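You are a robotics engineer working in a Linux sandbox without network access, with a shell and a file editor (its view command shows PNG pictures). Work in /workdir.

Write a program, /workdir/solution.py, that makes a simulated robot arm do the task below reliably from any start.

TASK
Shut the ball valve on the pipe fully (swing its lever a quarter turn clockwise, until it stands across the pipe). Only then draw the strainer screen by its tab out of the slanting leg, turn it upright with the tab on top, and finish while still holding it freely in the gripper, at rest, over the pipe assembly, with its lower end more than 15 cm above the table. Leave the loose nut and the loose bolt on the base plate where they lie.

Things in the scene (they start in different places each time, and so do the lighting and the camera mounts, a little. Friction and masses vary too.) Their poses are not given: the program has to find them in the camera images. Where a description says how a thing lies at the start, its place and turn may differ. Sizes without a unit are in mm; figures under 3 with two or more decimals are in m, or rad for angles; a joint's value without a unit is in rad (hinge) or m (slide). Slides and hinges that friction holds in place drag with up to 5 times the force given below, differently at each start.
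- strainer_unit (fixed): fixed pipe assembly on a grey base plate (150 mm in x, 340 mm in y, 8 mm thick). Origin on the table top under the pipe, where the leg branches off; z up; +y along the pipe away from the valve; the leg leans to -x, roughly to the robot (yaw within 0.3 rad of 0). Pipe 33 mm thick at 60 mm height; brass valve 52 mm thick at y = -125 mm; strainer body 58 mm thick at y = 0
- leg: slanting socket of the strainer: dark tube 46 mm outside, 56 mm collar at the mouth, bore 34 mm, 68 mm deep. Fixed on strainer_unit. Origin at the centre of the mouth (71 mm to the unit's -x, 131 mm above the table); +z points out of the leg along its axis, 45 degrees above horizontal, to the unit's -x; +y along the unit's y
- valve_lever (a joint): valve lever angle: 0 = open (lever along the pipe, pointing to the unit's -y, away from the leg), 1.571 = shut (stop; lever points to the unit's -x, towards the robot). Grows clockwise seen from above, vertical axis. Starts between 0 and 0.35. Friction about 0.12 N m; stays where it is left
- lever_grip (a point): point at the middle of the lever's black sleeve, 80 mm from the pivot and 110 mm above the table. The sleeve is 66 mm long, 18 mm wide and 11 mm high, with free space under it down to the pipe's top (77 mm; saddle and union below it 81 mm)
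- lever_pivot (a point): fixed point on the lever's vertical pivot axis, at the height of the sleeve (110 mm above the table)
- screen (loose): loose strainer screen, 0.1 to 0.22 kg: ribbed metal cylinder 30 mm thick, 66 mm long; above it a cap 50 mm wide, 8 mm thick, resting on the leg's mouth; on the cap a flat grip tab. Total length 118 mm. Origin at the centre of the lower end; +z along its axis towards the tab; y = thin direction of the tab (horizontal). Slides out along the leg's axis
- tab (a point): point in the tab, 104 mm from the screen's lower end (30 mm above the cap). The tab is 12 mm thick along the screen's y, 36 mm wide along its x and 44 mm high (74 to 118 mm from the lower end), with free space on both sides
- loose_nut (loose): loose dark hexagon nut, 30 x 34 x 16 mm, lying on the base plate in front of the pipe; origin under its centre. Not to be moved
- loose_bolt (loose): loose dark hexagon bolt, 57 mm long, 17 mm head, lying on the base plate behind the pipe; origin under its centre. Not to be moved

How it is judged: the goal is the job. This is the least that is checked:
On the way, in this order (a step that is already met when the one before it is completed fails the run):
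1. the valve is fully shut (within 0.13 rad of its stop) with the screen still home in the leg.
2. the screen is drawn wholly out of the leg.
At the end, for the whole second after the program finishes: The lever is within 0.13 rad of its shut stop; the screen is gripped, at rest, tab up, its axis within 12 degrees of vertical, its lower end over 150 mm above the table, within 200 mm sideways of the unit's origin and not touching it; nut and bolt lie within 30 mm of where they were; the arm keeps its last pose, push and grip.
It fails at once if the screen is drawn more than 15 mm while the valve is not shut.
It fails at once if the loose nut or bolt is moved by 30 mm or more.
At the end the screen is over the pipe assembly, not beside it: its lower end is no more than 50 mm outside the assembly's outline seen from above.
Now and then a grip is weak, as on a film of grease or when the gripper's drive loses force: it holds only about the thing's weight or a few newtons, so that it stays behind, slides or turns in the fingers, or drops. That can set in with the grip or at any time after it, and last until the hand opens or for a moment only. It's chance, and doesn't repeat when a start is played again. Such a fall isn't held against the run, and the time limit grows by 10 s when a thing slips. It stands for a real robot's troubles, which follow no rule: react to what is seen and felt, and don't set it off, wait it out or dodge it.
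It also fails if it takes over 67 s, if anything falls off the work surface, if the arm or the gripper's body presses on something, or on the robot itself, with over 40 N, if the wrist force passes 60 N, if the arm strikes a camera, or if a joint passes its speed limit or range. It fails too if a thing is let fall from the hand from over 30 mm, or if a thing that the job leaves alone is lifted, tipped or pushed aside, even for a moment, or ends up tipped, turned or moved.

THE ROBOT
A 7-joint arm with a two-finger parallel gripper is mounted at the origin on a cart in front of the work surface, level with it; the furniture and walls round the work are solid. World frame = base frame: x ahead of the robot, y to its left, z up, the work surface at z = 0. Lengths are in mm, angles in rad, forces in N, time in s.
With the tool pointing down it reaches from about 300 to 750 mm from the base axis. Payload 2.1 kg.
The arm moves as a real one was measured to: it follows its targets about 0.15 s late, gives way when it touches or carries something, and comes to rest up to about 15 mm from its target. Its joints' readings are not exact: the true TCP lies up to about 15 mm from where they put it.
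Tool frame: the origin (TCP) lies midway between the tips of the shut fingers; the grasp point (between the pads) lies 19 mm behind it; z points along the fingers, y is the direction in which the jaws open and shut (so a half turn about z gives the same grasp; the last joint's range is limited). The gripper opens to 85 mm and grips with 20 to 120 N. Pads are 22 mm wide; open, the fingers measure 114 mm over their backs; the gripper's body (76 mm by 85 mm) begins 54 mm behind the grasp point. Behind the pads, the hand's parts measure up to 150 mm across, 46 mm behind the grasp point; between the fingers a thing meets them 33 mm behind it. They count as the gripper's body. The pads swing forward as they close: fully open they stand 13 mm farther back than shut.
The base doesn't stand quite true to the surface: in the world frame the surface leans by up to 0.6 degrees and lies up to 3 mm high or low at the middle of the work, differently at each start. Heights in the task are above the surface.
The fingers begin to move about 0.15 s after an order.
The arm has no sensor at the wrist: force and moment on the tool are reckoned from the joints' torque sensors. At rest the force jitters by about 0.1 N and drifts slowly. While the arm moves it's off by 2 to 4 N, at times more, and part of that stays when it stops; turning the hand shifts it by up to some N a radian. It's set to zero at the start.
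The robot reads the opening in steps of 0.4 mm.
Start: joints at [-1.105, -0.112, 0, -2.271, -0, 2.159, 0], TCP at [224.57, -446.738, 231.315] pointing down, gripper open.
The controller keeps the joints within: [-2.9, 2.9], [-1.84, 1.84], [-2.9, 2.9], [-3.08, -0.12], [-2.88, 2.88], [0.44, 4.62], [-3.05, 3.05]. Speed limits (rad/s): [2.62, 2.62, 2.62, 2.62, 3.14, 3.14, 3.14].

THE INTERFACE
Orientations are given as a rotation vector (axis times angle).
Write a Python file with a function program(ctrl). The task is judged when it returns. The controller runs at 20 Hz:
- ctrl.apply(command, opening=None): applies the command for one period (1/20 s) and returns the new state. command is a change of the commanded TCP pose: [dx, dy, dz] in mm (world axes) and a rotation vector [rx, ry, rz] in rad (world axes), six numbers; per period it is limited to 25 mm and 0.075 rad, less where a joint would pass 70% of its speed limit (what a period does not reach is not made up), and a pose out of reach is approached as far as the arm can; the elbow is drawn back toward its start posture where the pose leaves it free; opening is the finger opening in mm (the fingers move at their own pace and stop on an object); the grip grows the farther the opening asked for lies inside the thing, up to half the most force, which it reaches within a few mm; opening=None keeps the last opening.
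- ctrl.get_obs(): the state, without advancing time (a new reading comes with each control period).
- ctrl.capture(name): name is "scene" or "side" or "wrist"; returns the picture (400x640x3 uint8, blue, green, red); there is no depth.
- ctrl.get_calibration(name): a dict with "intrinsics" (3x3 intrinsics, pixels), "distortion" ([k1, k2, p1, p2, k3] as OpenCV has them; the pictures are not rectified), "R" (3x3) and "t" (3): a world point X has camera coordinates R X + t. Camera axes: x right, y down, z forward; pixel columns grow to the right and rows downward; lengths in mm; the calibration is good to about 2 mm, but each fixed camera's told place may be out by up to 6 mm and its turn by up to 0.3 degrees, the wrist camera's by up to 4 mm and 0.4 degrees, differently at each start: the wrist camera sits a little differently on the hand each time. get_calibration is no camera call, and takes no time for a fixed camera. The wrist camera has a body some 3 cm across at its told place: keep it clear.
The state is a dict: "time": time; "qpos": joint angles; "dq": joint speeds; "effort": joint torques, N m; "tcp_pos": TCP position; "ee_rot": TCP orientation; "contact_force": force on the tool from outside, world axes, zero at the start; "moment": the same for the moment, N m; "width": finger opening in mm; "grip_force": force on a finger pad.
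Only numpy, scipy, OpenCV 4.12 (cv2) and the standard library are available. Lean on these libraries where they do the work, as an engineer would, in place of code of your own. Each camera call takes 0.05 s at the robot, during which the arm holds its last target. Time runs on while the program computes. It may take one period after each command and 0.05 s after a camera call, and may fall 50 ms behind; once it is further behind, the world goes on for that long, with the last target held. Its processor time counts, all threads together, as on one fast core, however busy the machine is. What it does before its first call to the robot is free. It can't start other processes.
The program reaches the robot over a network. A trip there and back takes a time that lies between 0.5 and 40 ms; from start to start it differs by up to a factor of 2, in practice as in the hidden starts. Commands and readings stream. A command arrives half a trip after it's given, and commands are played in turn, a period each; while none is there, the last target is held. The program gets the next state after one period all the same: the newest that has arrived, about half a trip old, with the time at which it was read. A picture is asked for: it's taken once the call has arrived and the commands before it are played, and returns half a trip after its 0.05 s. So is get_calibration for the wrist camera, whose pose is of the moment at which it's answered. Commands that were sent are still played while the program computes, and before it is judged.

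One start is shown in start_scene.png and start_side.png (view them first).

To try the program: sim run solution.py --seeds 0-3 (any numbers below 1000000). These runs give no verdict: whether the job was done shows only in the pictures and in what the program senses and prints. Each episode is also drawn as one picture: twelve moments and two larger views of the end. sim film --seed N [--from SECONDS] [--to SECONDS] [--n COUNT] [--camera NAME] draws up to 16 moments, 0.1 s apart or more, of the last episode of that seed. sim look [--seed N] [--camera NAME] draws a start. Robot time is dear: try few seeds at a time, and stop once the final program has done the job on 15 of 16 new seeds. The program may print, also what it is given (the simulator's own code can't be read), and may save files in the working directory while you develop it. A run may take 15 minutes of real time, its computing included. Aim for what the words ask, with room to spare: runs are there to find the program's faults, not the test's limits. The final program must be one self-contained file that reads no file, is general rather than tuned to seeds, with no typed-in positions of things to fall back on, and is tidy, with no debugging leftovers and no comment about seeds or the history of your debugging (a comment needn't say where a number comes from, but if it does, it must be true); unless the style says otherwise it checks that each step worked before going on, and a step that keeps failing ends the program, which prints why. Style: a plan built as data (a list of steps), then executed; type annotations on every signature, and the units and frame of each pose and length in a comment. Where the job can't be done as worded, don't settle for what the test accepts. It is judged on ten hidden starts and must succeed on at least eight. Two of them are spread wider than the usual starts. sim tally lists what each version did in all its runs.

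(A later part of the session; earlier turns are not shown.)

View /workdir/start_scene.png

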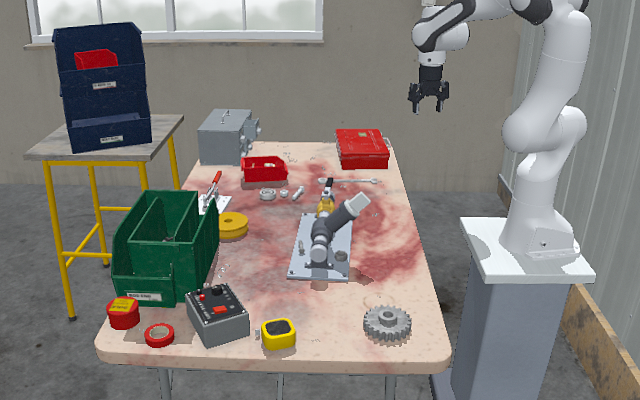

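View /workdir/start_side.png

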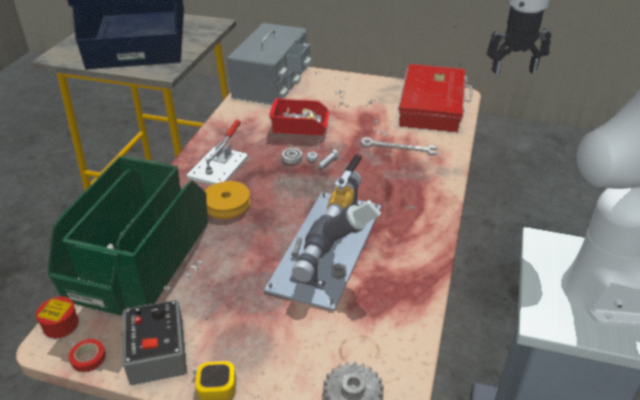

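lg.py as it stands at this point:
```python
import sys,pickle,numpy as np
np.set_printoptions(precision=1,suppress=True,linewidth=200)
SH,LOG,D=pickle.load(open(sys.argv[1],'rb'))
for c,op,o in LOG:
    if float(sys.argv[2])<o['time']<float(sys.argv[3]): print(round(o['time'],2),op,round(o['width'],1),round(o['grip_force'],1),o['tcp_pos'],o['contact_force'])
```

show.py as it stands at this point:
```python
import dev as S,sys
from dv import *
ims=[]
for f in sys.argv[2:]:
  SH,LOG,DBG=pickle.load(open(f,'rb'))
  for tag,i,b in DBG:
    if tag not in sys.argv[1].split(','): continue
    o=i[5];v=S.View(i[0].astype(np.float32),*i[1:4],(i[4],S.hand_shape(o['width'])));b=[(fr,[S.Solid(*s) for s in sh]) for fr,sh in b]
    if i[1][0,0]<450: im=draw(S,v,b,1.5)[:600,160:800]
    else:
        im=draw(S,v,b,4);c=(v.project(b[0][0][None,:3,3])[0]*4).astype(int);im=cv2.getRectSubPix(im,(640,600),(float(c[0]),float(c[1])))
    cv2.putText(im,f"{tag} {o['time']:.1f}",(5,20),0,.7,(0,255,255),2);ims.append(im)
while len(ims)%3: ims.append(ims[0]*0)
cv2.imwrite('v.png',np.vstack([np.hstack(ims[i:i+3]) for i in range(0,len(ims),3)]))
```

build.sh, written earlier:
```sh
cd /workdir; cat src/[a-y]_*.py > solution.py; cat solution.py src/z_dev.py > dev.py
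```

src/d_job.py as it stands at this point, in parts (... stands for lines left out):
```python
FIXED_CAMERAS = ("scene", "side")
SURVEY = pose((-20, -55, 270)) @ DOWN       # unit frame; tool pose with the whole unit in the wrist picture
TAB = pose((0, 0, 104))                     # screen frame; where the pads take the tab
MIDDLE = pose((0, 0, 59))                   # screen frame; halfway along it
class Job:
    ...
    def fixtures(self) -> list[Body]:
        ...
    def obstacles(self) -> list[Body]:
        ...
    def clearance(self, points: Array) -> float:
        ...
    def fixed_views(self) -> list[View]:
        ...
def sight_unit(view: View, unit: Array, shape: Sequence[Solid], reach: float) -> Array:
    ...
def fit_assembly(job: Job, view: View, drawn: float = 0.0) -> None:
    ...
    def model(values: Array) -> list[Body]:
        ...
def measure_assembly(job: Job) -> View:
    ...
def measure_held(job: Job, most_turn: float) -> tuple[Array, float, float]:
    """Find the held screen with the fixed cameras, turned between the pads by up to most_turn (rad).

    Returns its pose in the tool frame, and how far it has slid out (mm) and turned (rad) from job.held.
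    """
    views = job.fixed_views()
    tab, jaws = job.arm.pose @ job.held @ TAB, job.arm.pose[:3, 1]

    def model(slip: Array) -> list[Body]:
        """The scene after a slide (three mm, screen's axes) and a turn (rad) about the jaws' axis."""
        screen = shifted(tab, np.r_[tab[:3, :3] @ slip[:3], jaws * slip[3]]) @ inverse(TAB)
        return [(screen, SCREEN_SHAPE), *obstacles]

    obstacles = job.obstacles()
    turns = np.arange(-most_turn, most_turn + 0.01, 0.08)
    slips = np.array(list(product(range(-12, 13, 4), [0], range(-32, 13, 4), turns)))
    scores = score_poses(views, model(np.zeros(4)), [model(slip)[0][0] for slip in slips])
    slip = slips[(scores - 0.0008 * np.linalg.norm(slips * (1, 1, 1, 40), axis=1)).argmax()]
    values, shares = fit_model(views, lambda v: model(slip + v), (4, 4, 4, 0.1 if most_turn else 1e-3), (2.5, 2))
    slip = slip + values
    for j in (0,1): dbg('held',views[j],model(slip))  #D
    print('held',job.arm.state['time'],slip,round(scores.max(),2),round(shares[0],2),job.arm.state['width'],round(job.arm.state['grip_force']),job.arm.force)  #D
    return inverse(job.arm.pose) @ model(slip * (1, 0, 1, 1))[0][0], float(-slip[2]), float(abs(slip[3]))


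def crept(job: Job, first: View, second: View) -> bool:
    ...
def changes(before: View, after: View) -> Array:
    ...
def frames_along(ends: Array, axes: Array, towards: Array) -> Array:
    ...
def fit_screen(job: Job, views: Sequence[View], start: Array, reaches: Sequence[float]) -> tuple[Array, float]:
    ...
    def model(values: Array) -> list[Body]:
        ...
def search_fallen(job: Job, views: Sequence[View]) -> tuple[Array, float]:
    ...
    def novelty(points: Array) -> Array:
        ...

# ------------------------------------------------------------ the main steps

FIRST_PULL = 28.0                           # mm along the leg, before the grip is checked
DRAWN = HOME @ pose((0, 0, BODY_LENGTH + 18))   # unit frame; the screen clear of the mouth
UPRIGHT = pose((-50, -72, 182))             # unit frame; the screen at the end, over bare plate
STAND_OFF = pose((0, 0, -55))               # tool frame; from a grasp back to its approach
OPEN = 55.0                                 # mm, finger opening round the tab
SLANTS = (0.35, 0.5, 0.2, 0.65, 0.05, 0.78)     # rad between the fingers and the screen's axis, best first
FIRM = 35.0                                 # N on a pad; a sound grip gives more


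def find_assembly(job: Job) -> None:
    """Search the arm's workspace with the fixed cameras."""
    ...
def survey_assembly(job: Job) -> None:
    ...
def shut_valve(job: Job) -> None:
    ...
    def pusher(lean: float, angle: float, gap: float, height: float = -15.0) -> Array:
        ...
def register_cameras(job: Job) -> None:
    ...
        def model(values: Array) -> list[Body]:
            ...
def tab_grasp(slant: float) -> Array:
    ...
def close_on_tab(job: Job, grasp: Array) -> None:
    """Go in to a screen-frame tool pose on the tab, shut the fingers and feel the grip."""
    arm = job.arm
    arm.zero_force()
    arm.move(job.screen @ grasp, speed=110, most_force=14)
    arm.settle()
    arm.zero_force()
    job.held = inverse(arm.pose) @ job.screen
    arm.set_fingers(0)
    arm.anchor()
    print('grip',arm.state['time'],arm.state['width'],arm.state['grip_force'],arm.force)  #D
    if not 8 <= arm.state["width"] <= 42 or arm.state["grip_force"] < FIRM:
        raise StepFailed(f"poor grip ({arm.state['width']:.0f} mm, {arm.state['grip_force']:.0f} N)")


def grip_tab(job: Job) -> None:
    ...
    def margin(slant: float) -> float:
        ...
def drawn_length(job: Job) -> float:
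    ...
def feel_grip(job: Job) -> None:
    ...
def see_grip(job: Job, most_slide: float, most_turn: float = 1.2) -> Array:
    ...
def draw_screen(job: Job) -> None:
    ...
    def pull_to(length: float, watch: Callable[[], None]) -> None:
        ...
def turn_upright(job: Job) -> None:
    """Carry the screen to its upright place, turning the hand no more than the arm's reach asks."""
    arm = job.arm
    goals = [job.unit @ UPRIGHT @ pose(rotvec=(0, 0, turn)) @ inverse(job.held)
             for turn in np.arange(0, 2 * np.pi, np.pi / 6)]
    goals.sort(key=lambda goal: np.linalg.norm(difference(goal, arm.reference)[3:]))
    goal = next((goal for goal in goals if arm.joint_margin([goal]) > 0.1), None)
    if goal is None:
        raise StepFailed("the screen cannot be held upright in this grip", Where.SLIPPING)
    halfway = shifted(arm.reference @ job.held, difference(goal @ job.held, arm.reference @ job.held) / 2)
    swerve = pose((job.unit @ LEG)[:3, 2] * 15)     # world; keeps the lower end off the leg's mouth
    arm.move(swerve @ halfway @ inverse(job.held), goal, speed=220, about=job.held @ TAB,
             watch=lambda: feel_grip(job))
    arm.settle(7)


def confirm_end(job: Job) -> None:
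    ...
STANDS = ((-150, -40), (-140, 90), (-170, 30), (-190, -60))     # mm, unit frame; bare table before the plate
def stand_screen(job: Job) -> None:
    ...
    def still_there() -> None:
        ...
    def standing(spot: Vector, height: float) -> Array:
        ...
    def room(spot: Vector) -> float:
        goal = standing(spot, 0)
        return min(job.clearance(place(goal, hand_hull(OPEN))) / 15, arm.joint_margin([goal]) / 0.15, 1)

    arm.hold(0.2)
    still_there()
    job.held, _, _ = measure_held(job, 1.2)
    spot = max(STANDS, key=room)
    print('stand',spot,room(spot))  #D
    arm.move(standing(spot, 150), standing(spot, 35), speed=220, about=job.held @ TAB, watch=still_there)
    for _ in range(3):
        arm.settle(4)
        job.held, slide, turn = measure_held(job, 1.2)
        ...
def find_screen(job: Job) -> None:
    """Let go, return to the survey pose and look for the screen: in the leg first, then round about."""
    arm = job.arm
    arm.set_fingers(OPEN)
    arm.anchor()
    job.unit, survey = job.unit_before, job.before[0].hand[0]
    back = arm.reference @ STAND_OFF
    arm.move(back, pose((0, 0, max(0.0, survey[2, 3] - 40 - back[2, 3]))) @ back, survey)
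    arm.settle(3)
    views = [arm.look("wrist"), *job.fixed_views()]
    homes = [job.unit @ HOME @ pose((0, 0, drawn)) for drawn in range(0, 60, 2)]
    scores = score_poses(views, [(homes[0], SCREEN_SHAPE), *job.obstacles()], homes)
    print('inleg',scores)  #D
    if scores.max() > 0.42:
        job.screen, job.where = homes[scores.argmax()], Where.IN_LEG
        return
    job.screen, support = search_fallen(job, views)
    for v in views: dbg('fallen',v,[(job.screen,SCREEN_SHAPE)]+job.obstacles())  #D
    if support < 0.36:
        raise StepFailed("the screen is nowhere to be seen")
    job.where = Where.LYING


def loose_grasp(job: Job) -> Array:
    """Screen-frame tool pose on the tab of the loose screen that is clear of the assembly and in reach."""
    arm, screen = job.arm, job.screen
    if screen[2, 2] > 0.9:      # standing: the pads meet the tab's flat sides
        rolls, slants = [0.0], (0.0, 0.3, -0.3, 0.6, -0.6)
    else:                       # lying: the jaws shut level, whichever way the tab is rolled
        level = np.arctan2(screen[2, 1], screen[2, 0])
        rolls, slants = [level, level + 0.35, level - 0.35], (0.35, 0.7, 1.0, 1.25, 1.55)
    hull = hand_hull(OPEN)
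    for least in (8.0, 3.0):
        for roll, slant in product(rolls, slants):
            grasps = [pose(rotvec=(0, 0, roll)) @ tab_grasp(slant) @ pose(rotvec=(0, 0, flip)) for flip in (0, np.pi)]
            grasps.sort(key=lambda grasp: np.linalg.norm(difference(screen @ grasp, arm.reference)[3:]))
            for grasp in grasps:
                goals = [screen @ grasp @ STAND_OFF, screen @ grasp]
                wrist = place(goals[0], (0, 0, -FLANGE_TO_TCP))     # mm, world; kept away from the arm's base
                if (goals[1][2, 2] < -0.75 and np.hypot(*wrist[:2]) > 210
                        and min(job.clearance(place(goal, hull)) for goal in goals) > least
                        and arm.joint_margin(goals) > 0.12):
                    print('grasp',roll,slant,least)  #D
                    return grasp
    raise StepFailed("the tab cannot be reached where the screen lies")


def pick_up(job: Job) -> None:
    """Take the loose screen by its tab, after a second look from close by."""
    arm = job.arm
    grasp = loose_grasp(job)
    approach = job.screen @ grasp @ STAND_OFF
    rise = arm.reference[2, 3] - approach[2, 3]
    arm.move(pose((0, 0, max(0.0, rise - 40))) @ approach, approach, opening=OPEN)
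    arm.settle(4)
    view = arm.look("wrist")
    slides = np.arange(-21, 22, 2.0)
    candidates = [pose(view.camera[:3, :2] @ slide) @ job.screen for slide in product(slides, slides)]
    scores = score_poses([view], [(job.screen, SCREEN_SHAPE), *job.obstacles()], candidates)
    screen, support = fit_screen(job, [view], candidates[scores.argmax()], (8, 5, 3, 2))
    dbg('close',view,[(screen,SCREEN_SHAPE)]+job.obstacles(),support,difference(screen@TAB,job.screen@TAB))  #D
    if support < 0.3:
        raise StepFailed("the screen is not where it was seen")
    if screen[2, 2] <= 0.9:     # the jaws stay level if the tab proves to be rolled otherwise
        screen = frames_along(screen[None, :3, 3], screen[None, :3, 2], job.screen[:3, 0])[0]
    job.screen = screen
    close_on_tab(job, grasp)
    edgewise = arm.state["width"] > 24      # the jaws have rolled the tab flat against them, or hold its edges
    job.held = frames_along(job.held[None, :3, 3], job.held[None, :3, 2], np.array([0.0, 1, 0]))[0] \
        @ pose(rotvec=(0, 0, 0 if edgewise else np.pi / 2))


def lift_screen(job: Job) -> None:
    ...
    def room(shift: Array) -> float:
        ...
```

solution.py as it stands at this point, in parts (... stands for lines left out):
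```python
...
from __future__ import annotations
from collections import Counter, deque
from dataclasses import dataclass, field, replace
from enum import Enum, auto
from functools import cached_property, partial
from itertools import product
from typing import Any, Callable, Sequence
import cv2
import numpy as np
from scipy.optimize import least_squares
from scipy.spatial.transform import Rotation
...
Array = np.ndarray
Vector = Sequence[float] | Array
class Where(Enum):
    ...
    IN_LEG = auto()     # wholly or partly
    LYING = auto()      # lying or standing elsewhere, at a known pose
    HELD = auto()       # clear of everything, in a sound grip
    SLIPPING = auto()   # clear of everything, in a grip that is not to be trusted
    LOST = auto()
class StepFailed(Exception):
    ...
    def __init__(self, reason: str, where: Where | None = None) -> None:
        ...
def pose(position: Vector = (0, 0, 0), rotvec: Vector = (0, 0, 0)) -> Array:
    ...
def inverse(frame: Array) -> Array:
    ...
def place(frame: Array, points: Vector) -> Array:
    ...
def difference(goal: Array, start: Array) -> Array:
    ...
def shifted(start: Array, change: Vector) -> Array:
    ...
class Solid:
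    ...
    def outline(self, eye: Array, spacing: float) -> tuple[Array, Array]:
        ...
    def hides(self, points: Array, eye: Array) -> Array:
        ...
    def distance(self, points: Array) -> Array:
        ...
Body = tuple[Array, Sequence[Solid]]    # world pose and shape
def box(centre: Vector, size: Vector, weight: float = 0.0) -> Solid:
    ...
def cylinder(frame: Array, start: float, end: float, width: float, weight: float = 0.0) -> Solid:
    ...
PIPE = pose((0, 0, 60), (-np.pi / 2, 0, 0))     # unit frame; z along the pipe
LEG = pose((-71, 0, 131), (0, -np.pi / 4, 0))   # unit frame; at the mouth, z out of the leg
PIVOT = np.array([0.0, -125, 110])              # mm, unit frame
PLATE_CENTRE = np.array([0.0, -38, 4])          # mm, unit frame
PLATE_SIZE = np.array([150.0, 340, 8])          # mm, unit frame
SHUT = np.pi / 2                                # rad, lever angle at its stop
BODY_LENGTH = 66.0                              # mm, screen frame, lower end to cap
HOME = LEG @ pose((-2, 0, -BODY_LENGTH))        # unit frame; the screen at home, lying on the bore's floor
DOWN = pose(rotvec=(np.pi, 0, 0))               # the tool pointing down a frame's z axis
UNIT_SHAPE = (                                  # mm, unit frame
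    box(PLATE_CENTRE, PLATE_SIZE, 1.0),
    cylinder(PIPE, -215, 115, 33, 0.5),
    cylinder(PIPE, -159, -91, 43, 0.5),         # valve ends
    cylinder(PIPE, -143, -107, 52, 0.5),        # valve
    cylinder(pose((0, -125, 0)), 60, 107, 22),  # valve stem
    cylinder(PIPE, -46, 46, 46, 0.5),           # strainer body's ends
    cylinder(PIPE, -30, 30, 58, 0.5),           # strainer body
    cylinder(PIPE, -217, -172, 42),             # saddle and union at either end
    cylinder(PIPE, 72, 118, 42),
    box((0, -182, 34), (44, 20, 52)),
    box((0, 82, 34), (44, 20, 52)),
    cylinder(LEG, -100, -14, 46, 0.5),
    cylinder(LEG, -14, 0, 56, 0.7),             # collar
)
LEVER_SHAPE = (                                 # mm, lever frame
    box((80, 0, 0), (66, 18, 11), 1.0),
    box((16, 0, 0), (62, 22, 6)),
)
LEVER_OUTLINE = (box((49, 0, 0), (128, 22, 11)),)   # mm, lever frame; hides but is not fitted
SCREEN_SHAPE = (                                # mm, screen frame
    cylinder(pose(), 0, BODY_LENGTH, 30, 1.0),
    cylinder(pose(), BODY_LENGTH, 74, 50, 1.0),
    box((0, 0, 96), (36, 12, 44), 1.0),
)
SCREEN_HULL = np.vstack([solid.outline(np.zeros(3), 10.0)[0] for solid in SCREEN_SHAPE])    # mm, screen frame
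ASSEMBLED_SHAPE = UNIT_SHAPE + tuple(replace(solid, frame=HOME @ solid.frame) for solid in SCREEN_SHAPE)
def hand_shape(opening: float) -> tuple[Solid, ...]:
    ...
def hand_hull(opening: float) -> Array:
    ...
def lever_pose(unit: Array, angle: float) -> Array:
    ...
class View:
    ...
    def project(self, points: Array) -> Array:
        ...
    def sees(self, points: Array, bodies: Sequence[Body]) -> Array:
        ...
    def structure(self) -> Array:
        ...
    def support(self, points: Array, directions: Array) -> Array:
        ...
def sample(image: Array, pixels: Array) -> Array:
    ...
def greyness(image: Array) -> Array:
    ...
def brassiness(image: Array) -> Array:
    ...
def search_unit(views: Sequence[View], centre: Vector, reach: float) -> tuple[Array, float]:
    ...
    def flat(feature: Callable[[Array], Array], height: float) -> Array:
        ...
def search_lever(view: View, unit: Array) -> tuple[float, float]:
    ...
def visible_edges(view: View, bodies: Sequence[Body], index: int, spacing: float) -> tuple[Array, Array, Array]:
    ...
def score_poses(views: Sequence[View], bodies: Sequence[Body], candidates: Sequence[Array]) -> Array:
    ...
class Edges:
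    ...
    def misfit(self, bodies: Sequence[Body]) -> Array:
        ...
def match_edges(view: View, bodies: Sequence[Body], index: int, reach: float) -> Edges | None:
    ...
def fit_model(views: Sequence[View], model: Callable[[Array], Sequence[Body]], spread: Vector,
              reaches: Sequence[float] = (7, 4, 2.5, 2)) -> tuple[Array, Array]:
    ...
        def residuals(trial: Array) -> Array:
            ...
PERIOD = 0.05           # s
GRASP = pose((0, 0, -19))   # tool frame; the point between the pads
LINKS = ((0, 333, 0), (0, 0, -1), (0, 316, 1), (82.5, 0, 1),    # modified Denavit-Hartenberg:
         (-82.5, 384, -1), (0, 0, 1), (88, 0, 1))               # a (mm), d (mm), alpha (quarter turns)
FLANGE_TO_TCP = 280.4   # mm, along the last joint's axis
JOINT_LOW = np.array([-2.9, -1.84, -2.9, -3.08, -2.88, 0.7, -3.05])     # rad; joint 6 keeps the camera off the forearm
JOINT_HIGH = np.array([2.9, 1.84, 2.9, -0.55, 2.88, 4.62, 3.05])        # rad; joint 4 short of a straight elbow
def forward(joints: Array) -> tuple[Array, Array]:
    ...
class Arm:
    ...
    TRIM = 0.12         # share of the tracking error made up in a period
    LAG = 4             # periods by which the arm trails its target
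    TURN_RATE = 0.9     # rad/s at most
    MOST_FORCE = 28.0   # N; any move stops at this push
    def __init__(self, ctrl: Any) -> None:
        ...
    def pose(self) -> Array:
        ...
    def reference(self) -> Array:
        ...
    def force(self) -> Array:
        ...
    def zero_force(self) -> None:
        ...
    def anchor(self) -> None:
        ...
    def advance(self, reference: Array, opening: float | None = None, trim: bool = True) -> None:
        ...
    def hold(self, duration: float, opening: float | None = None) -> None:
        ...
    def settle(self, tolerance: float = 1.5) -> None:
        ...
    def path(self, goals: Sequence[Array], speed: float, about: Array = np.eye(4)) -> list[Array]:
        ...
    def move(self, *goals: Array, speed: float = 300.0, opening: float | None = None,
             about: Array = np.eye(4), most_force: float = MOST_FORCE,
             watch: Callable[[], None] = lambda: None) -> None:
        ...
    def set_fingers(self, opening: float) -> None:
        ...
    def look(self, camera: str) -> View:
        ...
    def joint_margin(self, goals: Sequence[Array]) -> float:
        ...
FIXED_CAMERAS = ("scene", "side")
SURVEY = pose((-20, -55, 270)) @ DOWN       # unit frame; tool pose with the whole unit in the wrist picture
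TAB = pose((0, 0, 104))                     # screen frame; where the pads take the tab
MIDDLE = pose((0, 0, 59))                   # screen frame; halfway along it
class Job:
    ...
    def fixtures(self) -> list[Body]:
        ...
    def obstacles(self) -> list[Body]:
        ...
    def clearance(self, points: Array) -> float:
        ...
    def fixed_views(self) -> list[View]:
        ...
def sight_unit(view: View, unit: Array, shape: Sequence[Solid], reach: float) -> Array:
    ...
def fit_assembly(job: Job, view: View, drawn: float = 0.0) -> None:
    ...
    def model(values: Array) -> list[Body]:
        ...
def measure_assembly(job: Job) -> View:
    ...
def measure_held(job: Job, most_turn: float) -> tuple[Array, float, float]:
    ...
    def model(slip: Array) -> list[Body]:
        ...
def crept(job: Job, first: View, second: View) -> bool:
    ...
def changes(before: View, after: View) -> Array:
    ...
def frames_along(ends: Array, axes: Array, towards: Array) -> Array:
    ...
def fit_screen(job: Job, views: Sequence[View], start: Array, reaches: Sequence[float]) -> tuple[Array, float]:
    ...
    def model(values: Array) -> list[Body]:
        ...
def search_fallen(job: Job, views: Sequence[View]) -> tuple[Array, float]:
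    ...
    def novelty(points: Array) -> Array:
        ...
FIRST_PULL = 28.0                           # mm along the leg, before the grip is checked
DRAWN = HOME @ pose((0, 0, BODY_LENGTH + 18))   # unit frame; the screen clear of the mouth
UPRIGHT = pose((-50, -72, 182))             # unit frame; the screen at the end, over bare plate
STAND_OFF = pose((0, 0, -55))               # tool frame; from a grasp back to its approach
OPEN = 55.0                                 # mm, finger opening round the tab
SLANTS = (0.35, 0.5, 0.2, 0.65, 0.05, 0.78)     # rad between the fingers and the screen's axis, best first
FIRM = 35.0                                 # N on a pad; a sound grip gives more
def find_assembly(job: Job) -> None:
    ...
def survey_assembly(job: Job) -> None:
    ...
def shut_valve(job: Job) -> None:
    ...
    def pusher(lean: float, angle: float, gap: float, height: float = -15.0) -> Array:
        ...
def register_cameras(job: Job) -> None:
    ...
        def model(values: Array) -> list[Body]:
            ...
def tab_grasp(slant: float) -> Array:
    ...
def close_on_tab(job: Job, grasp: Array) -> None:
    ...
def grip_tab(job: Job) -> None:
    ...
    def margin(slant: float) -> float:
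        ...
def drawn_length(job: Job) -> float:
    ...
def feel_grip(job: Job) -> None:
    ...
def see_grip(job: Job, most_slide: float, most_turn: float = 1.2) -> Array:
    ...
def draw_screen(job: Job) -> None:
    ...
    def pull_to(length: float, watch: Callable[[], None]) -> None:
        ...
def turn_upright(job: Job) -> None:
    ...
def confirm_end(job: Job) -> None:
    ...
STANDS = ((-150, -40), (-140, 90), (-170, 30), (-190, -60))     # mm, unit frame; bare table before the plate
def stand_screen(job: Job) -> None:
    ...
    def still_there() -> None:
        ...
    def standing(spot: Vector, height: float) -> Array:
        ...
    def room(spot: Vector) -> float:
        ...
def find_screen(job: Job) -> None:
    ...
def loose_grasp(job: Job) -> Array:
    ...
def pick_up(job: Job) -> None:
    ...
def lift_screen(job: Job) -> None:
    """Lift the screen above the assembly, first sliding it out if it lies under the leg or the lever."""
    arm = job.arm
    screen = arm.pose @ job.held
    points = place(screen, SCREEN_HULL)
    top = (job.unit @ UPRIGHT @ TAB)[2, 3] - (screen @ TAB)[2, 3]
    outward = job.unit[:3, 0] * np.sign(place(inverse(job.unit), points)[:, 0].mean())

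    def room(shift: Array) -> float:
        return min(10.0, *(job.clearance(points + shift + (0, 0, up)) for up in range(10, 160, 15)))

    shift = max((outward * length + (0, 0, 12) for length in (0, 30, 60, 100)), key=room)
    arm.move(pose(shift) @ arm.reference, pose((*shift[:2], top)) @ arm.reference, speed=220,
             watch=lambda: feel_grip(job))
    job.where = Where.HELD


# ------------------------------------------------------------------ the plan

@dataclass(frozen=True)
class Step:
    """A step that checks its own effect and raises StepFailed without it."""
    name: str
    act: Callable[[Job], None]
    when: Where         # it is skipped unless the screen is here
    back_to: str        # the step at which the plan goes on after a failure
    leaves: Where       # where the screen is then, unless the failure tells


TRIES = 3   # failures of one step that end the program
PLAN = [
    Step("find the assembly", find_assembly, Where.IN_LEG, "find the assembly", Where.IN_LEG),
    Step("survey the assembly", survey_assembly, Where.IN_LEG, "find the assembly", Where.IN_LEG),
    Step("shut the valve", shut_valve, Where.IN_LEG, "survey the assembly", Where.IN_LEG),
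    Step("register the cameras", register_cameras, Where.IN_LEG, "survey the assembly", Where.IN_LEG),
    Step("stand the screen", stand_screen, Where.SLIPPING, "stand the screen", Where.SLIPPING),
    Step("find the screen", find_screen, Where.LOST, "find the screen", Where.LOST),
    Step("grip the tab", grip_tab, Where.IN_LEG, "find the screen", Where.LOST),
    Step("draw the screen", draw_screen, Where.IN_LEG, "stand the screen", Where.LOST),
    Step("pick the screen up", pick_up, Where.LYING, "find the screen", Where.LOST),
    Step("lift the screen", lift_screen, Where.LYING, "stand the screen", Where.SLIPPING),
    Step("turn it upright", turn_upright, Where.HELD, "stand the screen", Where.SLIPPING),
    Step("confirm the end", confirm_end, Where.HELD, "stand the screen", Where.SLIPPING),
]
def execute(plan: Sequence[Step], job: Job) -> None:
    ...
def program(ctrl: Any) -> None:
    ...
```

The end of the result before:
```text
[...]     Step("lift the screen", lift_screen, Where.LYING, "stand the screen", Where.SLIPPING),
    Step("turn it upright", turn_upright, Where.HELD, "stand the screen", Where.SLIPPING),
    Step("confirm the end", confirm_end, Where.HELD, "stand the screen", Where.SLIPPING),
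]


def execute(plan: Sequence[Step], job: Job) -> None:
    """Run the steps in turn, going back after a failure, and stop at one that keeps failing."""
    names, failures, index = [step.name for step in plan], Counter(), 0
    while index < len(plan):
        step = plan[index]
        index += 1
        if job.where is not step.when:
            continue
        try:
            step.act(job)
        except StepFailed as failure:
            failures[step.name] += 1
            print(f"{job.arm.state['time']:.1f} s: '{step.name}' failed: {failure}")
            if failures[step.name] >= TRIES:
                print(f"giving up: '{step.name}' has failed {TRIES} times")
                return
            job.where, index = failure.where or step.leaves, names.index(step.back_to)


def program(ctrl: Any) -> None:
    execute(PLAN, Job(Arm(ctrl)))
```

```bash
cd /workdir; python3 - <<'E'
s=open('src/d_job.py').read()
s=s.replace('''    if not 8 <= arm.state["width"] <= 42 or arm.state["grip_force"] < FIRM:
        raise StepFailed(f"poor grip ({arm.state['width']:.0f} mm, {arm.state['grip_force']:.0f} N)")
''','''    width, force = arm.state["width"], arm.state["grip_force"]
    if not 8 <= width <= 42:
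        raise StepFailed(f"the fingers stand {width:.0f} mm apart, so they are not on the tab")
    if force < FIRM:
        arm.set_fingers(OPEN)
        raise StepFailed(f"the grip is only {force:.0f} N", job.where)
''')
s=s.replace("    if support < 0.3:\n","    if support < 0.36:\n").replace("arm.settle(7)","arm.settle(4.5)")
s=s.replace("values, shares = fit_model(views, lambda v: model(slip + v)","values, _ = fit_model(views, lambda v: model(slip + v)").replace("round(shares[0],2),job.arm","job.arm")
s=s.replace("job.held, slide, turn = measure_held","job.held, _, turn = measure_held")
open('src/d_job.py','w').write(s)
E
sh build.sh; (cat dev.py; echo "inject('turn it upright','open',8)") > f1.py; (cat dev.py; echo "inject('confirm the end','open',0)
_c=PLAN[-1].act
PLAN[-1]=replace(PLAN[-1],act=lambda job:(job.arm.hold(.5 if FAULT['at'] is not None else 0),_c(job)))
inject('confirm the end','open',0)" | tail -3) > f2.py; sim run f1.py --seeds 115 | grep -v -e '^ *fit' -e '^ *reg' ; sim run f2.py --seeds 122| grep -v -e '^ *fit' -e '^ *reg'
```

```text
seed 115: ran (47.19 s, 1.7 s of it while the program computed)
  peaks (forces smoothed over 0.04 s; joint_speed as a share of its limit): {'wrist_N': 21.62, 'joint_speed': 0.7}
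  printed:
    coarse [648.   52.    0.    0.    0.    0.2] 0.6894387006759644
    find the assembly 0.1417
    lever 0.24000000000000007 0.8094236254692078 0.2360055166885634
    survey the assembly 3.725
    lean 0.0
    push 1.81 15.2 [ -91.415 -141.626  102.079]
    lever 1.5800000000000003 0.8081883192062378 1.5668368040698841
    shut the valve 13.2333
    slant 0.35 0.4049695296668414
    grip 19.925 11.219999999999999 60.92961072921753 [ 0.205  0.313 -0.616]
    grip the tab 19.925
    held 21.0833 [-3.041 -5.479 -0.251  0.   ] 0.67 11.219999999999999 61 [ 0.963  1.155 -1.692]
    held 22.4917 [0.377 0.34  1.801 0.009] 0.63 11.219999999999999 61 [-0.16  -0.636 -2.188]
    draw the screen 22.4917
    23.2 s: 'turn it upright' failed: the grip has dropped to 0 N
    held 23.6 [ 2.333  6.166 16.722  0.164] 0.42 26.554 0 [-0.451  0.314  0.571]
    stand (-140, 90) 1
    23.8 s: 'stand the screen' failed: the screen has fallen
    inleg [0.272 0.269 0.267 0.254 0.244 0.246 0.24  0.228 0.227 0.24  0.235 0.234 0.25  0.246 0.232 0.229 0.247 0.267 0.279 0.288 0.288 0.279 0.277 0.269 0.258 0.231 0.229 0.227
     0.222 0.212]
    fallen [-158   30    0] 0.8298332 [(array([-137.778,    8.977,   13.234]), array([-0.956,  0.268,  0.123]), 0.71), (array([-144.905,   11.4  ,   13.777]), array([-0.564,  0.709,  0.423]), 0.37), (array([-127.647,   35.496,   28.778]), array([-0.996,  0.077,  0.054]), 0.59)]
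    find the screen 27.5583
    grasp -2.3642782835886487 1.0 3.0
    close 0.7162139876191632 [ 1.767 15.104  3.806 -0.024  0.012 -0.009]
    grip 38.425 28.798 58.158452667994425 [-0.401 -0.138  0.077]
    pick the screen up 38.425
    lift [ 0.  0. 12.] 10.0
    lift the screen 40.675
    turn it upright 45.375
    held 45.6333 [ 3.466 -5.136  1.48  -0.002] 0.66 28.798 58 [ 3.213 -6.705 -5.217]
    creep 55 0.030368976266172257
    done: the lever is at 1.57 rad, the screen leans 1 degrees, its lower end 184 mm above the table
    confirm the end 45.8833
    d/s_a14098b1.pkl
seed 115 drawn, picture: /workdir/pics/film_12_115.png
1 run
seed 122: ran (54.53 s, 2.55 s of it while the program computed)
  peaks (forces smoothed over 0.04 s; joint_speed as a share of its limit): {'wrist_N': 22.63, 'joint_speed': 0.5}
  printed:
    coarse [516.    56.     0.     0.     0.    -0.16] 0.6479620933532715
    find the assembly 0.1333
    lever 0.10000000000000003 0.8050333261489868 0.09763492131109158
    survey the assembly 3.4167
    lean 0.0
    push 1.8 15.9 [ -89.392 -144.199   95.688]
    lever 1.5800000000000003 0.7957028150558472 1.5735640054654279
    shut the valve 11.9
    slant 0.78 0.3761367451336599
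    grip 17.0667 11.219999999999999 60.133910179138184 [ 0.736  0.129 -1.219]
    grip the tab 17.0667
    held 18.2083 [0.636 1.775 0.311 0.   ] 0.61 11.219999999999999 60 [ 0.82   0.834 -3.573]
    held 19.5917 [0.395 2.439 1.256 0.001] 0.63 11.219999999999999 60 [ 0.252 -1.544 -1.923]
    draw the screen 19.5917
    turn it upright 22.875
    held 23.6 [-12.515   1.278  12.52   -0.611] 0.36 1.1219999999999999 0 [-1.305  0.385 -1.89 ]
    23.6 s: 'confirm the end' failed: the fingers have shut on nothing
    inleg [0.262 0.241 0.239 0.243 0.245 0.229 0.22  0.221 0.226 0.227 0.215 0.212 0.211 0.214 0.219 0.214 0.217 0.217 0.211 0.211 0.187 0.186 0.187 0.184 0.178 0.171 0.179 0.186
     0.188 0.178]
    fallen [-122  -36    0] 0.896745 [(array([-59.929, -51.97 ,  20.358]), array([-0.936,  0.349,  0.033]), 0.59), (array([-197.726,  -26.08 ,   35.558]), array([ 0.935, -0.341, -0.099]), 0.5), (array([-64.321, -72.439,  12.124]), array([-0.824,  0.55 ,  0.14 ]), 0.49)]
    find the screen 27.9667
    grasp -0.49981825424084764 1.55 3.0
    close 0.6183692724336683 [ 1.911  6.507 -0.769 -0.024 -0.036  0.009]
    33.6 s: 'pick the screen up' failed: the hand met something (42 N)
    inleg [0.258 0.237 0.244 0.235 0.24  0.228 0.227 0.213 0.221 0.225 0.22  0.209 0.212 0.209 0.219 0.218 0.222 0.209 0.209 0.202 0.187 0.188 0.187 0.182 0.182 0.176 0.186 0.189
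     0.192 0.186]
    fallen [-122  -36    0] 0.8925739 [(array([-59.513, -53.081,  20.629]), array([-0.931,  0.364,  0.032]), 0.58), (array([-196.499,  -25.671,   34.523]), array([ 0.934, -0.343, -0.098]), 0.51), (array([-56.24 , -44.378,  29.842]), array([-0.958,  0.275, -0.084]), 0.48)]
    find the screen 37.8583
    grasp -0.5019064856974952 1.55 3.0
    close 0.6190283136697982 [ 1.018  5.961 -0.886 -0.022 -0.035  0.026]
    43.4 s: 'pick the screen up' failed: the hand met something (38 N)
    inleg [0.258 0.234 0.239 0.237 0.238 0.228 0.23  0.218 0.218 0.229 0.225 0.21  0.215 0.213 0.224 0.217 0.217 0.213 0.211 0.203 0.182 0.182 0.185 0.182 0.179 0.172 0.184 0.19
     0.194 0.185]
    fallen [-122  -36    0] 0.89843816 [(array([-59.662, -53.832,  20.098]), array([-0.928,  0.371,  0.038]), 0.58), (array([-196.519,  -25.581,   34.499]), array([ 0.934, -0.344, -0.097]), 0.52), (array([-55.523, -41.036,  30.495]), array([-0.98 ,  0.187, -0.074]), 0.51)]
    find the screen 47.6667
    grasp -0.5054776224254177 1.55 3.0
    close 0.6328174168733025 [ 0.781  5.985 -0.941 -0.026 -0.049  0.033]
    53.2 s: 'pick the screen up' failed: the hand met something (43 N)
    giving up: 'pick the screen up' has failed 3 times
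    d/s_bf7c207a.pkl
seed 122 drawn, picture: /workdir/pics/film_13_122.png
1 run
```

```bash
cd /workdir; python3 lg.py d/s_bf7c207a.pkl 31.5 34; python3 - <<'E'
import pickle
a=pickle.load(open('/workdir/d/s_bf7c207a.pkl','rb'));b=pickle.load(open('/workdir/d/s_a14098b1.pkl','rb'))
D=[d for d in a[2] if d[0] in('fallen','close')][:4]+[d for d in b[2] if d[0] in('close',)]+[d for d in b[2] if d[0] in('held',)][-1:]
pickle.dump((0,0,D),open('/workdir/tmp.pkl','wb'))
print([(round(o['time'],1),int(abs(o['dq']).argmax()),round(float(abs(o['dq']).max()),2)) for c,op,o in b[1] if abs(o['dq']).max()>1.6])
E
python3 show.py fallen,close,held tmp.pkl; sim film --seed 122 --from 32.4 --to 33.5 --n 4 --camera side
```

View /workdir/v.png

```text
31.55 None 55.0 0.0 [369.4  50.4  58.3] [0.1 0.7 1.1]
31.6 None 55.0 0.0 [368.9  50.3  58.6] [0.1 0.9 1. ]
31.65 None 55.0 0.0 [368.6  50.2  58.8] [0.3 1.1 0.9]
31.7 None 55.0 0.0 [368.4  50.2  58.9] [0.1 1.2 1.4]
31.88 None 55.0 0.0 [368.1  50.1  58.9] [-0.  1.  1.]
31.93 None 55.0 0.0 [368.2  50.1  58.9] [0.1 0.9 1.3]
31.98 None 55.0 0.0 [368.1  50.1  58.9] [0.1 1.1 1.4]
32.03 None 55.0 0.0 [367.9  50.   58.8] [0.  1.2 1.3]
32.08 None 55.0 0.0 [367.6  50.   58.7] [-0.3  0.7  1.3]
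32.13 None 55.0 0.0 [367.4  50.   58.7] [-0.1  0.8  1.3]
32.18 None 55.0 0.0 [367.2  50.   58.6] [0.2 1.2 1. ]
32.23 None 55.0 0.0 [366.9  50.   58.4] [0.2 0.7 1. ]
32.28 None 55.0 0.0 [366.2  50.1  58.1] [0.4 0.7 0.8]
32.33 None 55.0 0.0 [365.1  50.1  57.4] [0.3 0.9 1.5]
32.38 None 55.0 0.0 [363.6  50.   56.2] [0.4 0.8 1.1]
32.43 None 55.0 0.0 [361.9  50.   54.4] [-0.1  1.1  1.1]
32.48 None 55.0 0.0 [360.2  50.   52. ] [0.9 1.8 0.4]
32.53 None 55.0 0.0 [359.4  50.1  49. ] [0.7 1.3 1.7]
32.58 None 55.0 0.0 [359.4  50.3  45.4] [0.1 2.  1.4]
32.63 None 55.0 0.0 [359.8  50.6  41.2] [-0.2  1.9  0.7]
32.68 None 55.0 0.0 [360.5  51.1  36.4] [-0.   1.5  1.4]
32.73 None 55.0 0.0 [361.2  51.7  31.1] [0.7 1.9 0.2]
32.78 None 55.0 0.0 [361.9  52.5  25.7] [1.2 2.3 0.1]
32.83 None 55.0 0.0 [362.5  53.2  20.2] [1.8 1.4 0.3]
32.88 None 55.0 0.0 [362.9  53.8  15. ] [1.5 1.8 0.2]
32.93 None 55.0 0.0 [363.2  54.4  10.2] [ 1.5  1.8 -0.6]
32.98 None 55.0 0.0 [363.7  54.9   6. ] [ 1.6  2.6 -0.6]
33.03 None 55.0 0.0 [364.4  55.3   2.6] [ 0.8  2.2 -1.1]
33.08 None 55.0 0.0 [365.4  55.7  -0.1] [ 0.2  2.2 -1. ]
33.13 None 55.0 21.3 [366.5  56.1  -1.8] [-15.8   1.4  39.7]
33.18 None 55.0 0.0 [366.7  56.   -1.3] [-0.   1.2  0. ]
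33.23 None 55.0 0.0 [368.1  55.9  -0.9] [ 0.5  1.1 -0.5]
33.28 None 55.0 0.0 [369.3  56.1  -0.5] [ 0.7  0.6 -0.1]
33.33 None 55.0 0.0 [370.2  56.3  -0.3] [0.8 0.7 0.1]
33.38 None 55.0 0.0 [370.7  56.4  -0.2] [ 0.6  0.8 -0.1]
33.43 None 55.0 0.0 [371.   56.5  -0.1] [ 0.4  0.7 -0. ]
33.48 None 55.0 0.0 [371.3  56.5  -0. ] [0.4 0.8 0.3]
33.53 None 55.0 0.0 [371.8  56.6   0.2] [0.5 0.6 0.1]
33.58 None 55.0 0.0 [372.6  56.7   0.5] [0.4 0.5 0.6]
33.63 None 55.0 0.0 [373.7  56.8   1.2] [0.4 1.1 0.2]
33.68 55.0 55.0 0.0 [375.2  56.9   2.4] [-0.4  0.9  0.9]
33.73 55.0 55.0 0.0 [376.9  56.8   4.2] [0.5 1.  0.7]
33.78 55.0 55.0 0.0 [378.1  56.6   6.5] [1.  0.2 0.5]
33.83 55.0 55.0 0.0 [379.   56.4   8.6] [ 0.3  0.7 -0.5]
33.88 55.0 55.0 0.0 [379.5  56.2  10.4] [-0.5  1.  -0.3]
33.93 55.0 55.0 0.0 [379.8  56.1  11.7] [-0.5  1.3  0. ]
33.98 None 55.0 0.0 [379.9  56.   12.3] [-0.1  1.4 -0.3]
[(33.1, 0, 1.65), (33.1, 0, 1.75), (33.2, 0, 1.79), (33.2, 6, 1.87), (33.3, 4, 2.03), (33.3, 4, 2.13), (33.4, 4, 2.1), (33.4, 4, 1.91), (33.5, 4, 1.62), (39.3, 6, 1.76), (39.4, 4, 1.97), (39.4, 4, 2.1), (39.5, 4, 2.16), (39.5, 4, 2.19), (39.6, 4, 2.2), (39.6, 4, 2.07), (39.7, 4, 1.83)]
picture: /workdir/pics/part_1_122.png
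```

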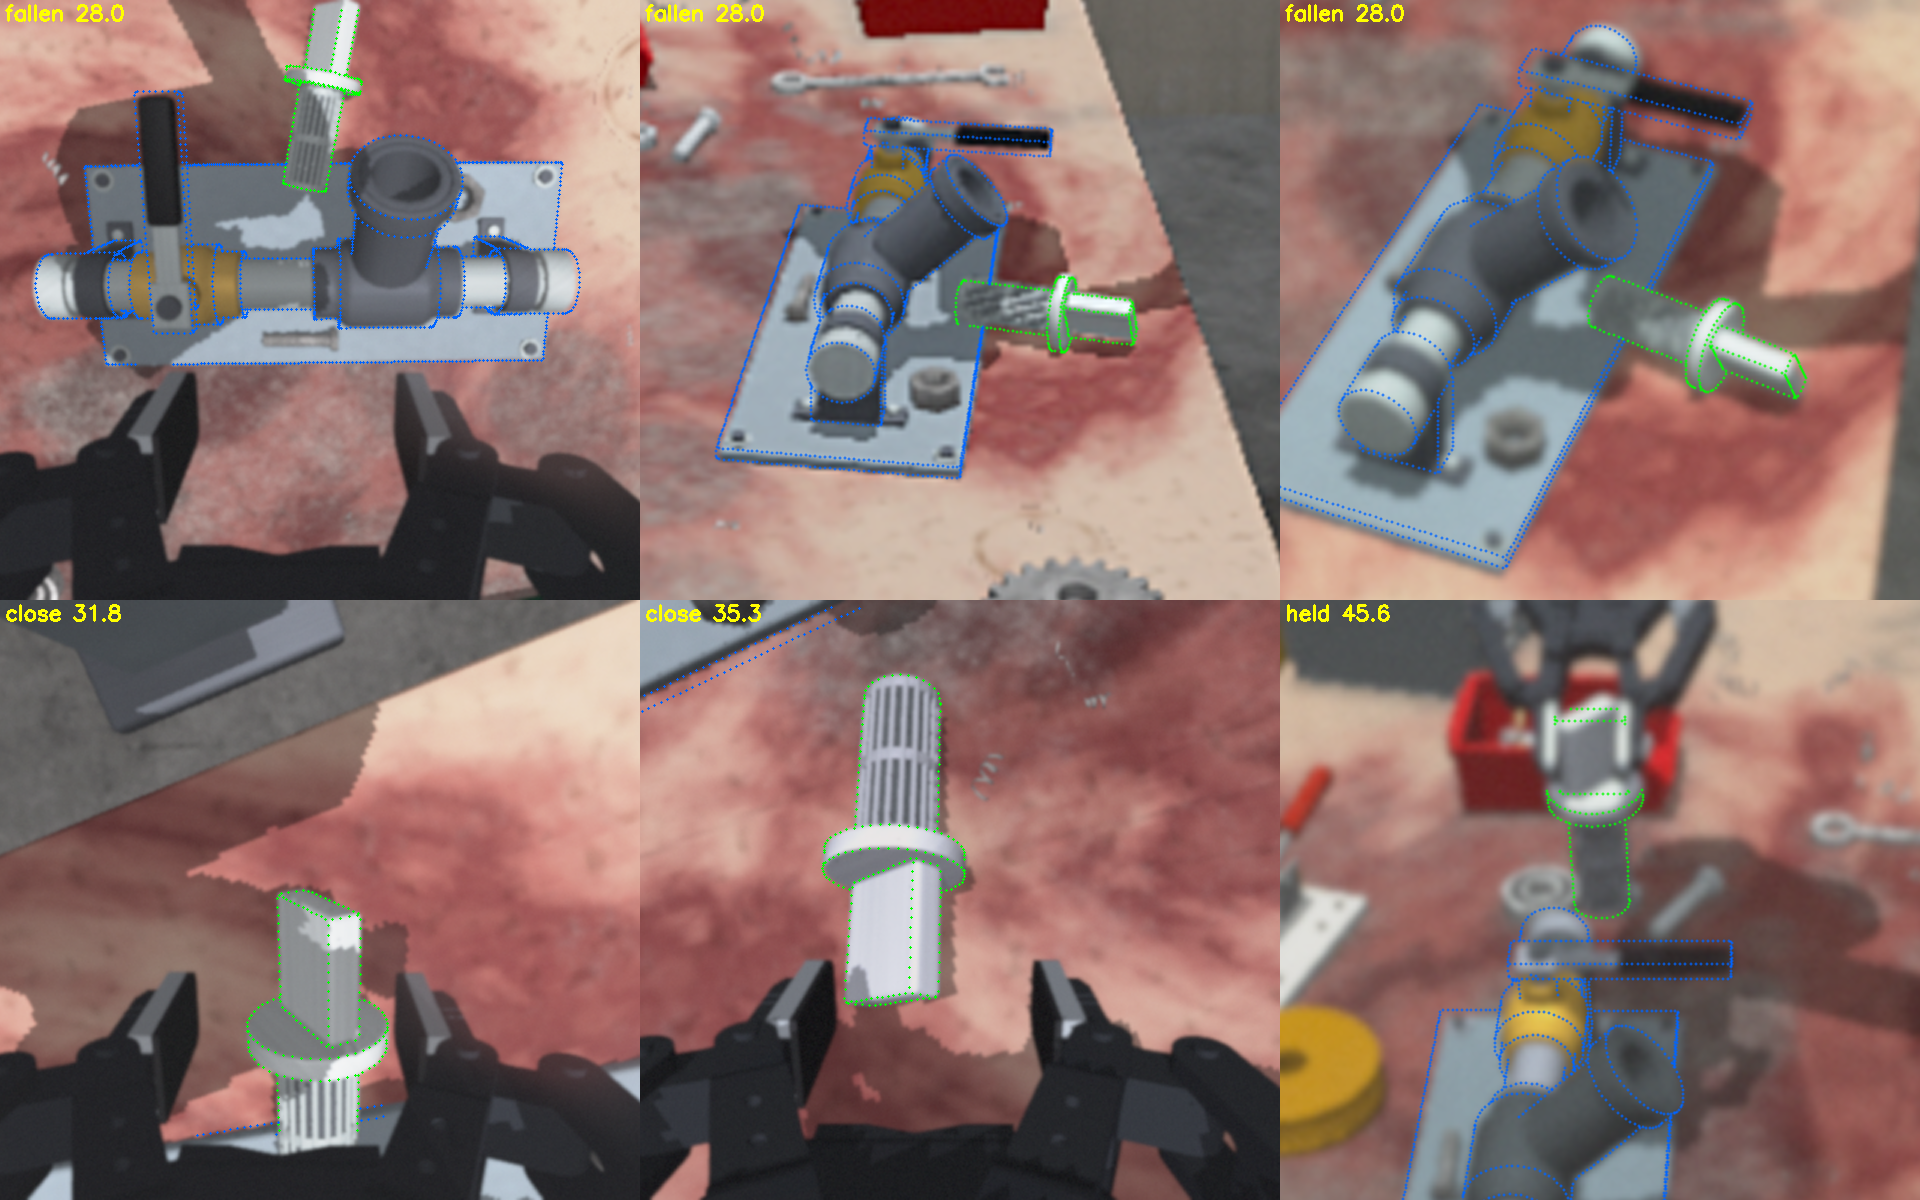

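```bash
cd /workdir; cat > t8.py <<'E'
import pickle,glob,numpy as np
from scipy.spatial.transform import Rotation as Ro
np.set_printoptions(precision=1,suppress=True,linewidth=200)
for f in sorted(glob.glob('d/s_*')):
    SH,LOG,D=pickle.load(open(f,'rb'))
    for i in range(1,len(LOG)):
        if LOG[i][1]==0 and LOG[i-1][1] is None and 50<LOG[i][2]['width']<58:
            o=LOG[i][2];R=Ro.from_rotvec(o['ee_rot']).as_matrix()
            d=np.array([R.T@(l[2]['tcp_pos']-o['tcp_pos']) for l in LOG[i-45:i]])
            print(f,round(o['time'],1),'overshoot',d[:,2].max().round(1),'lat',abs(d[-30:,:2]).max(0))
E
python3 t8.py; python3 - <<'E'
s=open('src/d_job.py').read()
s=s.replace('''    arm.move(job.screen @ grasp, speed=110, most_force=14)
''','''    arm.move(job.screen @ grasp @ SHORT, speed=110, most_force=14)
    arm.move(job.screen @ grasp, speed=30, most_force=14)
''')
s=s.replace("OPEN = 55.0","SHORT = pose((0, 0, -9))                    # tool frame; from a grasp back to where the hand slows down\nOPEN = 55.0")
a=s.index("    hull = hand_hull(OPEN)\n    for least");b=s.index('    raise StepFailed("the tab cannot be reached')
s=s[:a]+'''    hull = hand_hull(OPEN)
    for least, roll, slant, shallow in product((11.0, 5.0), rolls, slants, (0.0, 5.0, 10.0)):   # mm, rad, rad, mm
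        grasps = [pose(rotvec=(0, 0, roll)) @ tab_grasp(slant) @ pose((0, 0, -shallow), (0, 0, flip))
                  for flip in (0, np.pi)]
        for grasp in sorted(grasps, key=lambda grasp: np.linalg.norm(difference(screen @ grasp, arm.reference)[3:])):
            goals = [screen @ grasp @ STAND_OFF, screen @ grasp]
            wrist = place(goals[0], (0, 0, -FLANGE_TO_TCP))     # mm, world; kept away from the arm's base
            if (goals[1][2, 2] < -0.75 and np.hypot(*wrist[:2]) > 210
                    and all(job.clearance(place(goal, hull)) > least for goal in goals[::-1])
                    and arm.joint_margin(goals) > 0.12):
                print('grasp',roll,slant,shallow,least)  #D
                return grasp
'''+s[b:]
s=s.replace("slides = np.arange(-21, 22, 2.0)","slides = np.arange(-26, 27, 2.0)    # mm, across the picture")
open('src/d_job.py','w').write(s)
E
sh build.sh;  tail -3 f2.py > tl; cat dev.py tl > f2.py; sim run f2.py --seeds 122,115| grep -v -e '^ *fit' -e '^ *reg' -e inleg -e '^     0\.'; python3 t8.py
```

```text
d/s_7b95c8b8.pkl 18.1 overshoot 5.3 lat [6.3 5.7]
d/s_7b95c8b8.pkl 28.8 overshoot 5.3 lat [6.9 4.2]
d/s_7b95c8b8.pkl 50.2 overshoot 10.8 lat [4.8 6.3]
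d/s_a14098b1.pkl 19.4 overshoot 7.7 lat [5.6 2.1]
d/s_a14098b1.pkl 38.0 overshoot 7.3 lat [3.  5.5]
d/s_bf7c207a.pkl 16.5 overshoot 3.1 lat [2.7 1.7]
d/s_d87f5053.pkl 19.8 overshoot 7.1 lat [4.8 4.4]
d/s_d87f5053.pkl 31.2 overshoot 7.3 lat [4.9 5. ]
d/s_d87f5053.pkl 47.0 overshoot 4.0 lat [7.8 1.5]
seed 122: ran (35.7 s, 2.8 s of it while the program computed)
  peaks (forces smoothed over 0.04 s; joint_speed as a share of its limit): {'wrist_N': 22.01, 'joint_speed': 0.5}
  printed:
    coarse [516.    56.     0.     0.     0.    -0.16] 0.6479620933532715
    find the assembly 0.1333
    lever 0.10000000000000003 0.8050333261489868 0.09763492131109158
    survey the assembly 3.4167
    lean 0.0
    push 1.8 16.0 [ -89.39  -144.194   95.68 ]
    lever 1.5800000000000003 0.7939205765724182 1.5730823382022947
    shut the valve 11.9167
    slant 0.78 0.3761980380238237
    grip 17.125 11.219999999999999 60.625072717666626 [-0.169  0.919 -0.631]
    grip the tab 17.125
    held 18.2667 [-0.315 -0.304  0.184  0.   ] 0.67 11.219999999999999 60 [ 0.699  0.934 -3.495]
    held 19.7 [0.269 2.368 2.725 0.002] 0.62 11.219999999999999 60 [ 1.241 -1.366 -3.116]
    draw the screen 19.7
    turn it upright 23.0167
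    held 23.7417 [12.826  4.648 13.696 -0.976] 0.36 1.1219999999999999 0 [-1.028  1.243 -2.363]
    23.7 s: 'confirm the end' failed: the fingers have shut on nothing
    fallen [-128  -96    0] 0.9138971 [(array([-68.089, -73.991,  19.159]), array([-0.968, -0.243,  0.058]), 0.53), (array([-197.267, -123.427,   32.523]), array([ 0.987,  0.155, -0.04 ]), 0.39), (array([-175.389, -132.633,   17.471]), array([0.821, 0.557, 0.124]), 0.34)]
    find the screen 28.1417
    28.1 s: 'pick the screen up' failed: the tab cannot be reached where the screen lies
    fallen [-128  -96    0] 0.9143991 [(array([-67.88 , -74.119,  19.178]), array([-0.968, -0.243,  0.057]), 0.52), (array([-196.872, -123.304,   32.486]), array([ 0.987,  0.155, -0.037]), 0.38), (array([-71.268, -60.956,  30.826]), array([-0.913, -0.399, -0.083]), 0.42)]
    find the screen 30.9667
    31.0 s: 'pick the screen up' failed: the tab cannot be reached where the screen lies
    fallen [-128  -96    0] 0.91337353 [(array([-67.883, -74.122,  18.878]), array([-0.968, -0.243,  0.061]), 0.52), (array([-196.949, -123.662,   31.846]), array([ 0.987,  0.155, -0.034]), 0.38), (array([-71.265, -54.086,  35.443]), array([-0.905, -0.412, -0.105]), 0.39)]
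    find the screen 33.7833
    33.8 s: 'pick the screen up' failed: the tab cannot be reached where the screen lies
    giving up: 'pick the screen up' has failed 3 times
    d/s_bf7c20f4.pkl
seed 115: ran (48.79 s, 1.8 s of it while the program computed)
  peaks (forces smoothed over 0.04 s; joint_speed as a share of its limit): {'wrist_N': 21.09, 'joint_speed': 0.57}
  printed:
    coarse [648.   52.    0.    0.    0.    0.2] 0.6894387006759644
    find the assembly 0.1417
    lever 0.24000000000000007 0.8085048794746399 0.23533940350510213
    survey the assembly 3.7167
    lean 0.0
    push 1.81 15.4 [ -91.431 -141.642  102.08 ]
    lever 1.5800000000000003 0.8093563318252563 1.56623098232543
    shut the valve 13.225
    slant 0.35 0.4048446370201697
    grip 19.7833 11.219999999999999 59.136863350868225 [-1.5    0.132  1.749]
    grip the tab 19.7833
    held 20.9417 [-3.807 -5.501 -0.858  0.   ] 0.67 11.219999999999999 58 [-0.622  1.871 -1.223]
    held 22.4 [-0.407 -0.05   2.636  0.004] 0.61 11.219999999999999 59 [-1.13  -0.491 -1.673]
    draw the screen 22.4
    turn it upright 25.6917
    held 26.45 [-11.18   -0.883   8.797  -0.178] 0.36 0.0 0 [2.825 0.428 0.927]
    26.4 s: 'confirm the end' failed: the fingers have shut on nothing
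    fallen [-128  -96    0] 0.94782823 [(array([-72.471, -79.547,  19.507]), array([-0.837, -0.547,  0.038]), 0.6), (array([-72.842, -64.208,  30.67 ]), array([-0.802, -0.597, -0.016]), 0.48), (array([-179.447, -138.322,   12.962]), array([0.638, 0.743, 0.201]), 0.42)]
    find the screen 30.1917
    grasp -2.7965523329802933 1.25 10.0 11.0
    close 0.6612555041764205 [ 1.679  7.567  0.765 -0.023 -0.057  0.015]
    grip 37.3417 11.219999999999999 61.0755729675293 [-0.116 -0.333 -0.273]
    pick the screen up 37.3417
    lift [-29.356  -6.18   11.93 ] 10.0
    lift the screen 39.7917
    turn it upright 44.3917
    held 44.65 [-4.297  1.154 -3.986  0.155] 0.39 11.219999999999999 61 [ 5.017  6.439 -2.964]
    creep 3 1.022389113478744
    44.9 s: 'confirm the end' failed: the screen leans 8 degrees, its lower end 179 mm above the table
    turn it upright 46.9583
    held 47.2167 [ 9.038 -0.913 -2.493 -0.198] 0.42 11.219999999999999 61 [ 4.347  6.959 -5.254]
    creep 3 0.011443749065135164
    47.4 s: 'confirm the end' failed: the screen leans 12 degrees, its lower end 183 mm above the table
    giving up: 'confirm the end' has failed 3 times
    d/s_a1409874.pkl
seed 115 drawn, picture: /workdir/pics/film_15_115.png
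seed 122 drawn, picture: /workdir/pics/film_15_122.png
2 run
d/s_7b95c8b8.pkl 18.1 overshoot 5.3 lat [6.3 5.7]
d/s_7b95c8b8.pkl 28.8 overshoot 5.3 lat [6.9 4.2]
d/s_7b95c8b8.pkl 50.2 overshoot 10.8 lat [4.8 6.3]
d/s_a1409874.pkl 19.2 overshoot -0.2 lat [8.1 0.7]
d/s_a1409874.pkl 36.8 overshoot -0.1 lat [ 6.3 10. ]
d/s_a14098b1.pkl 19.4 overshoot 7.7 lat [5.6 2.1]
d/s_a14098b1.pkl 38.0 overshoot 7.3 lat [3.  5.5]
d/s_bf7c207a.pkl 16.5 overshoot 3.1 lat [2.7 1.7]
d/s_bf7c20f4.pkl 16.6 overshoot -0.0 lat [2.3 2.2]
d/s_d87f5053.pkl 19.8 overshoot 7.1 lat [4.8 4.4]
d/s_d87f5053.pkl 31.2 overshoot 7.3 lat [4.9 5. ]
d/s_d87f5053.pkl 47.0 overshoot 4.0 lat [7.8 1.5]
```

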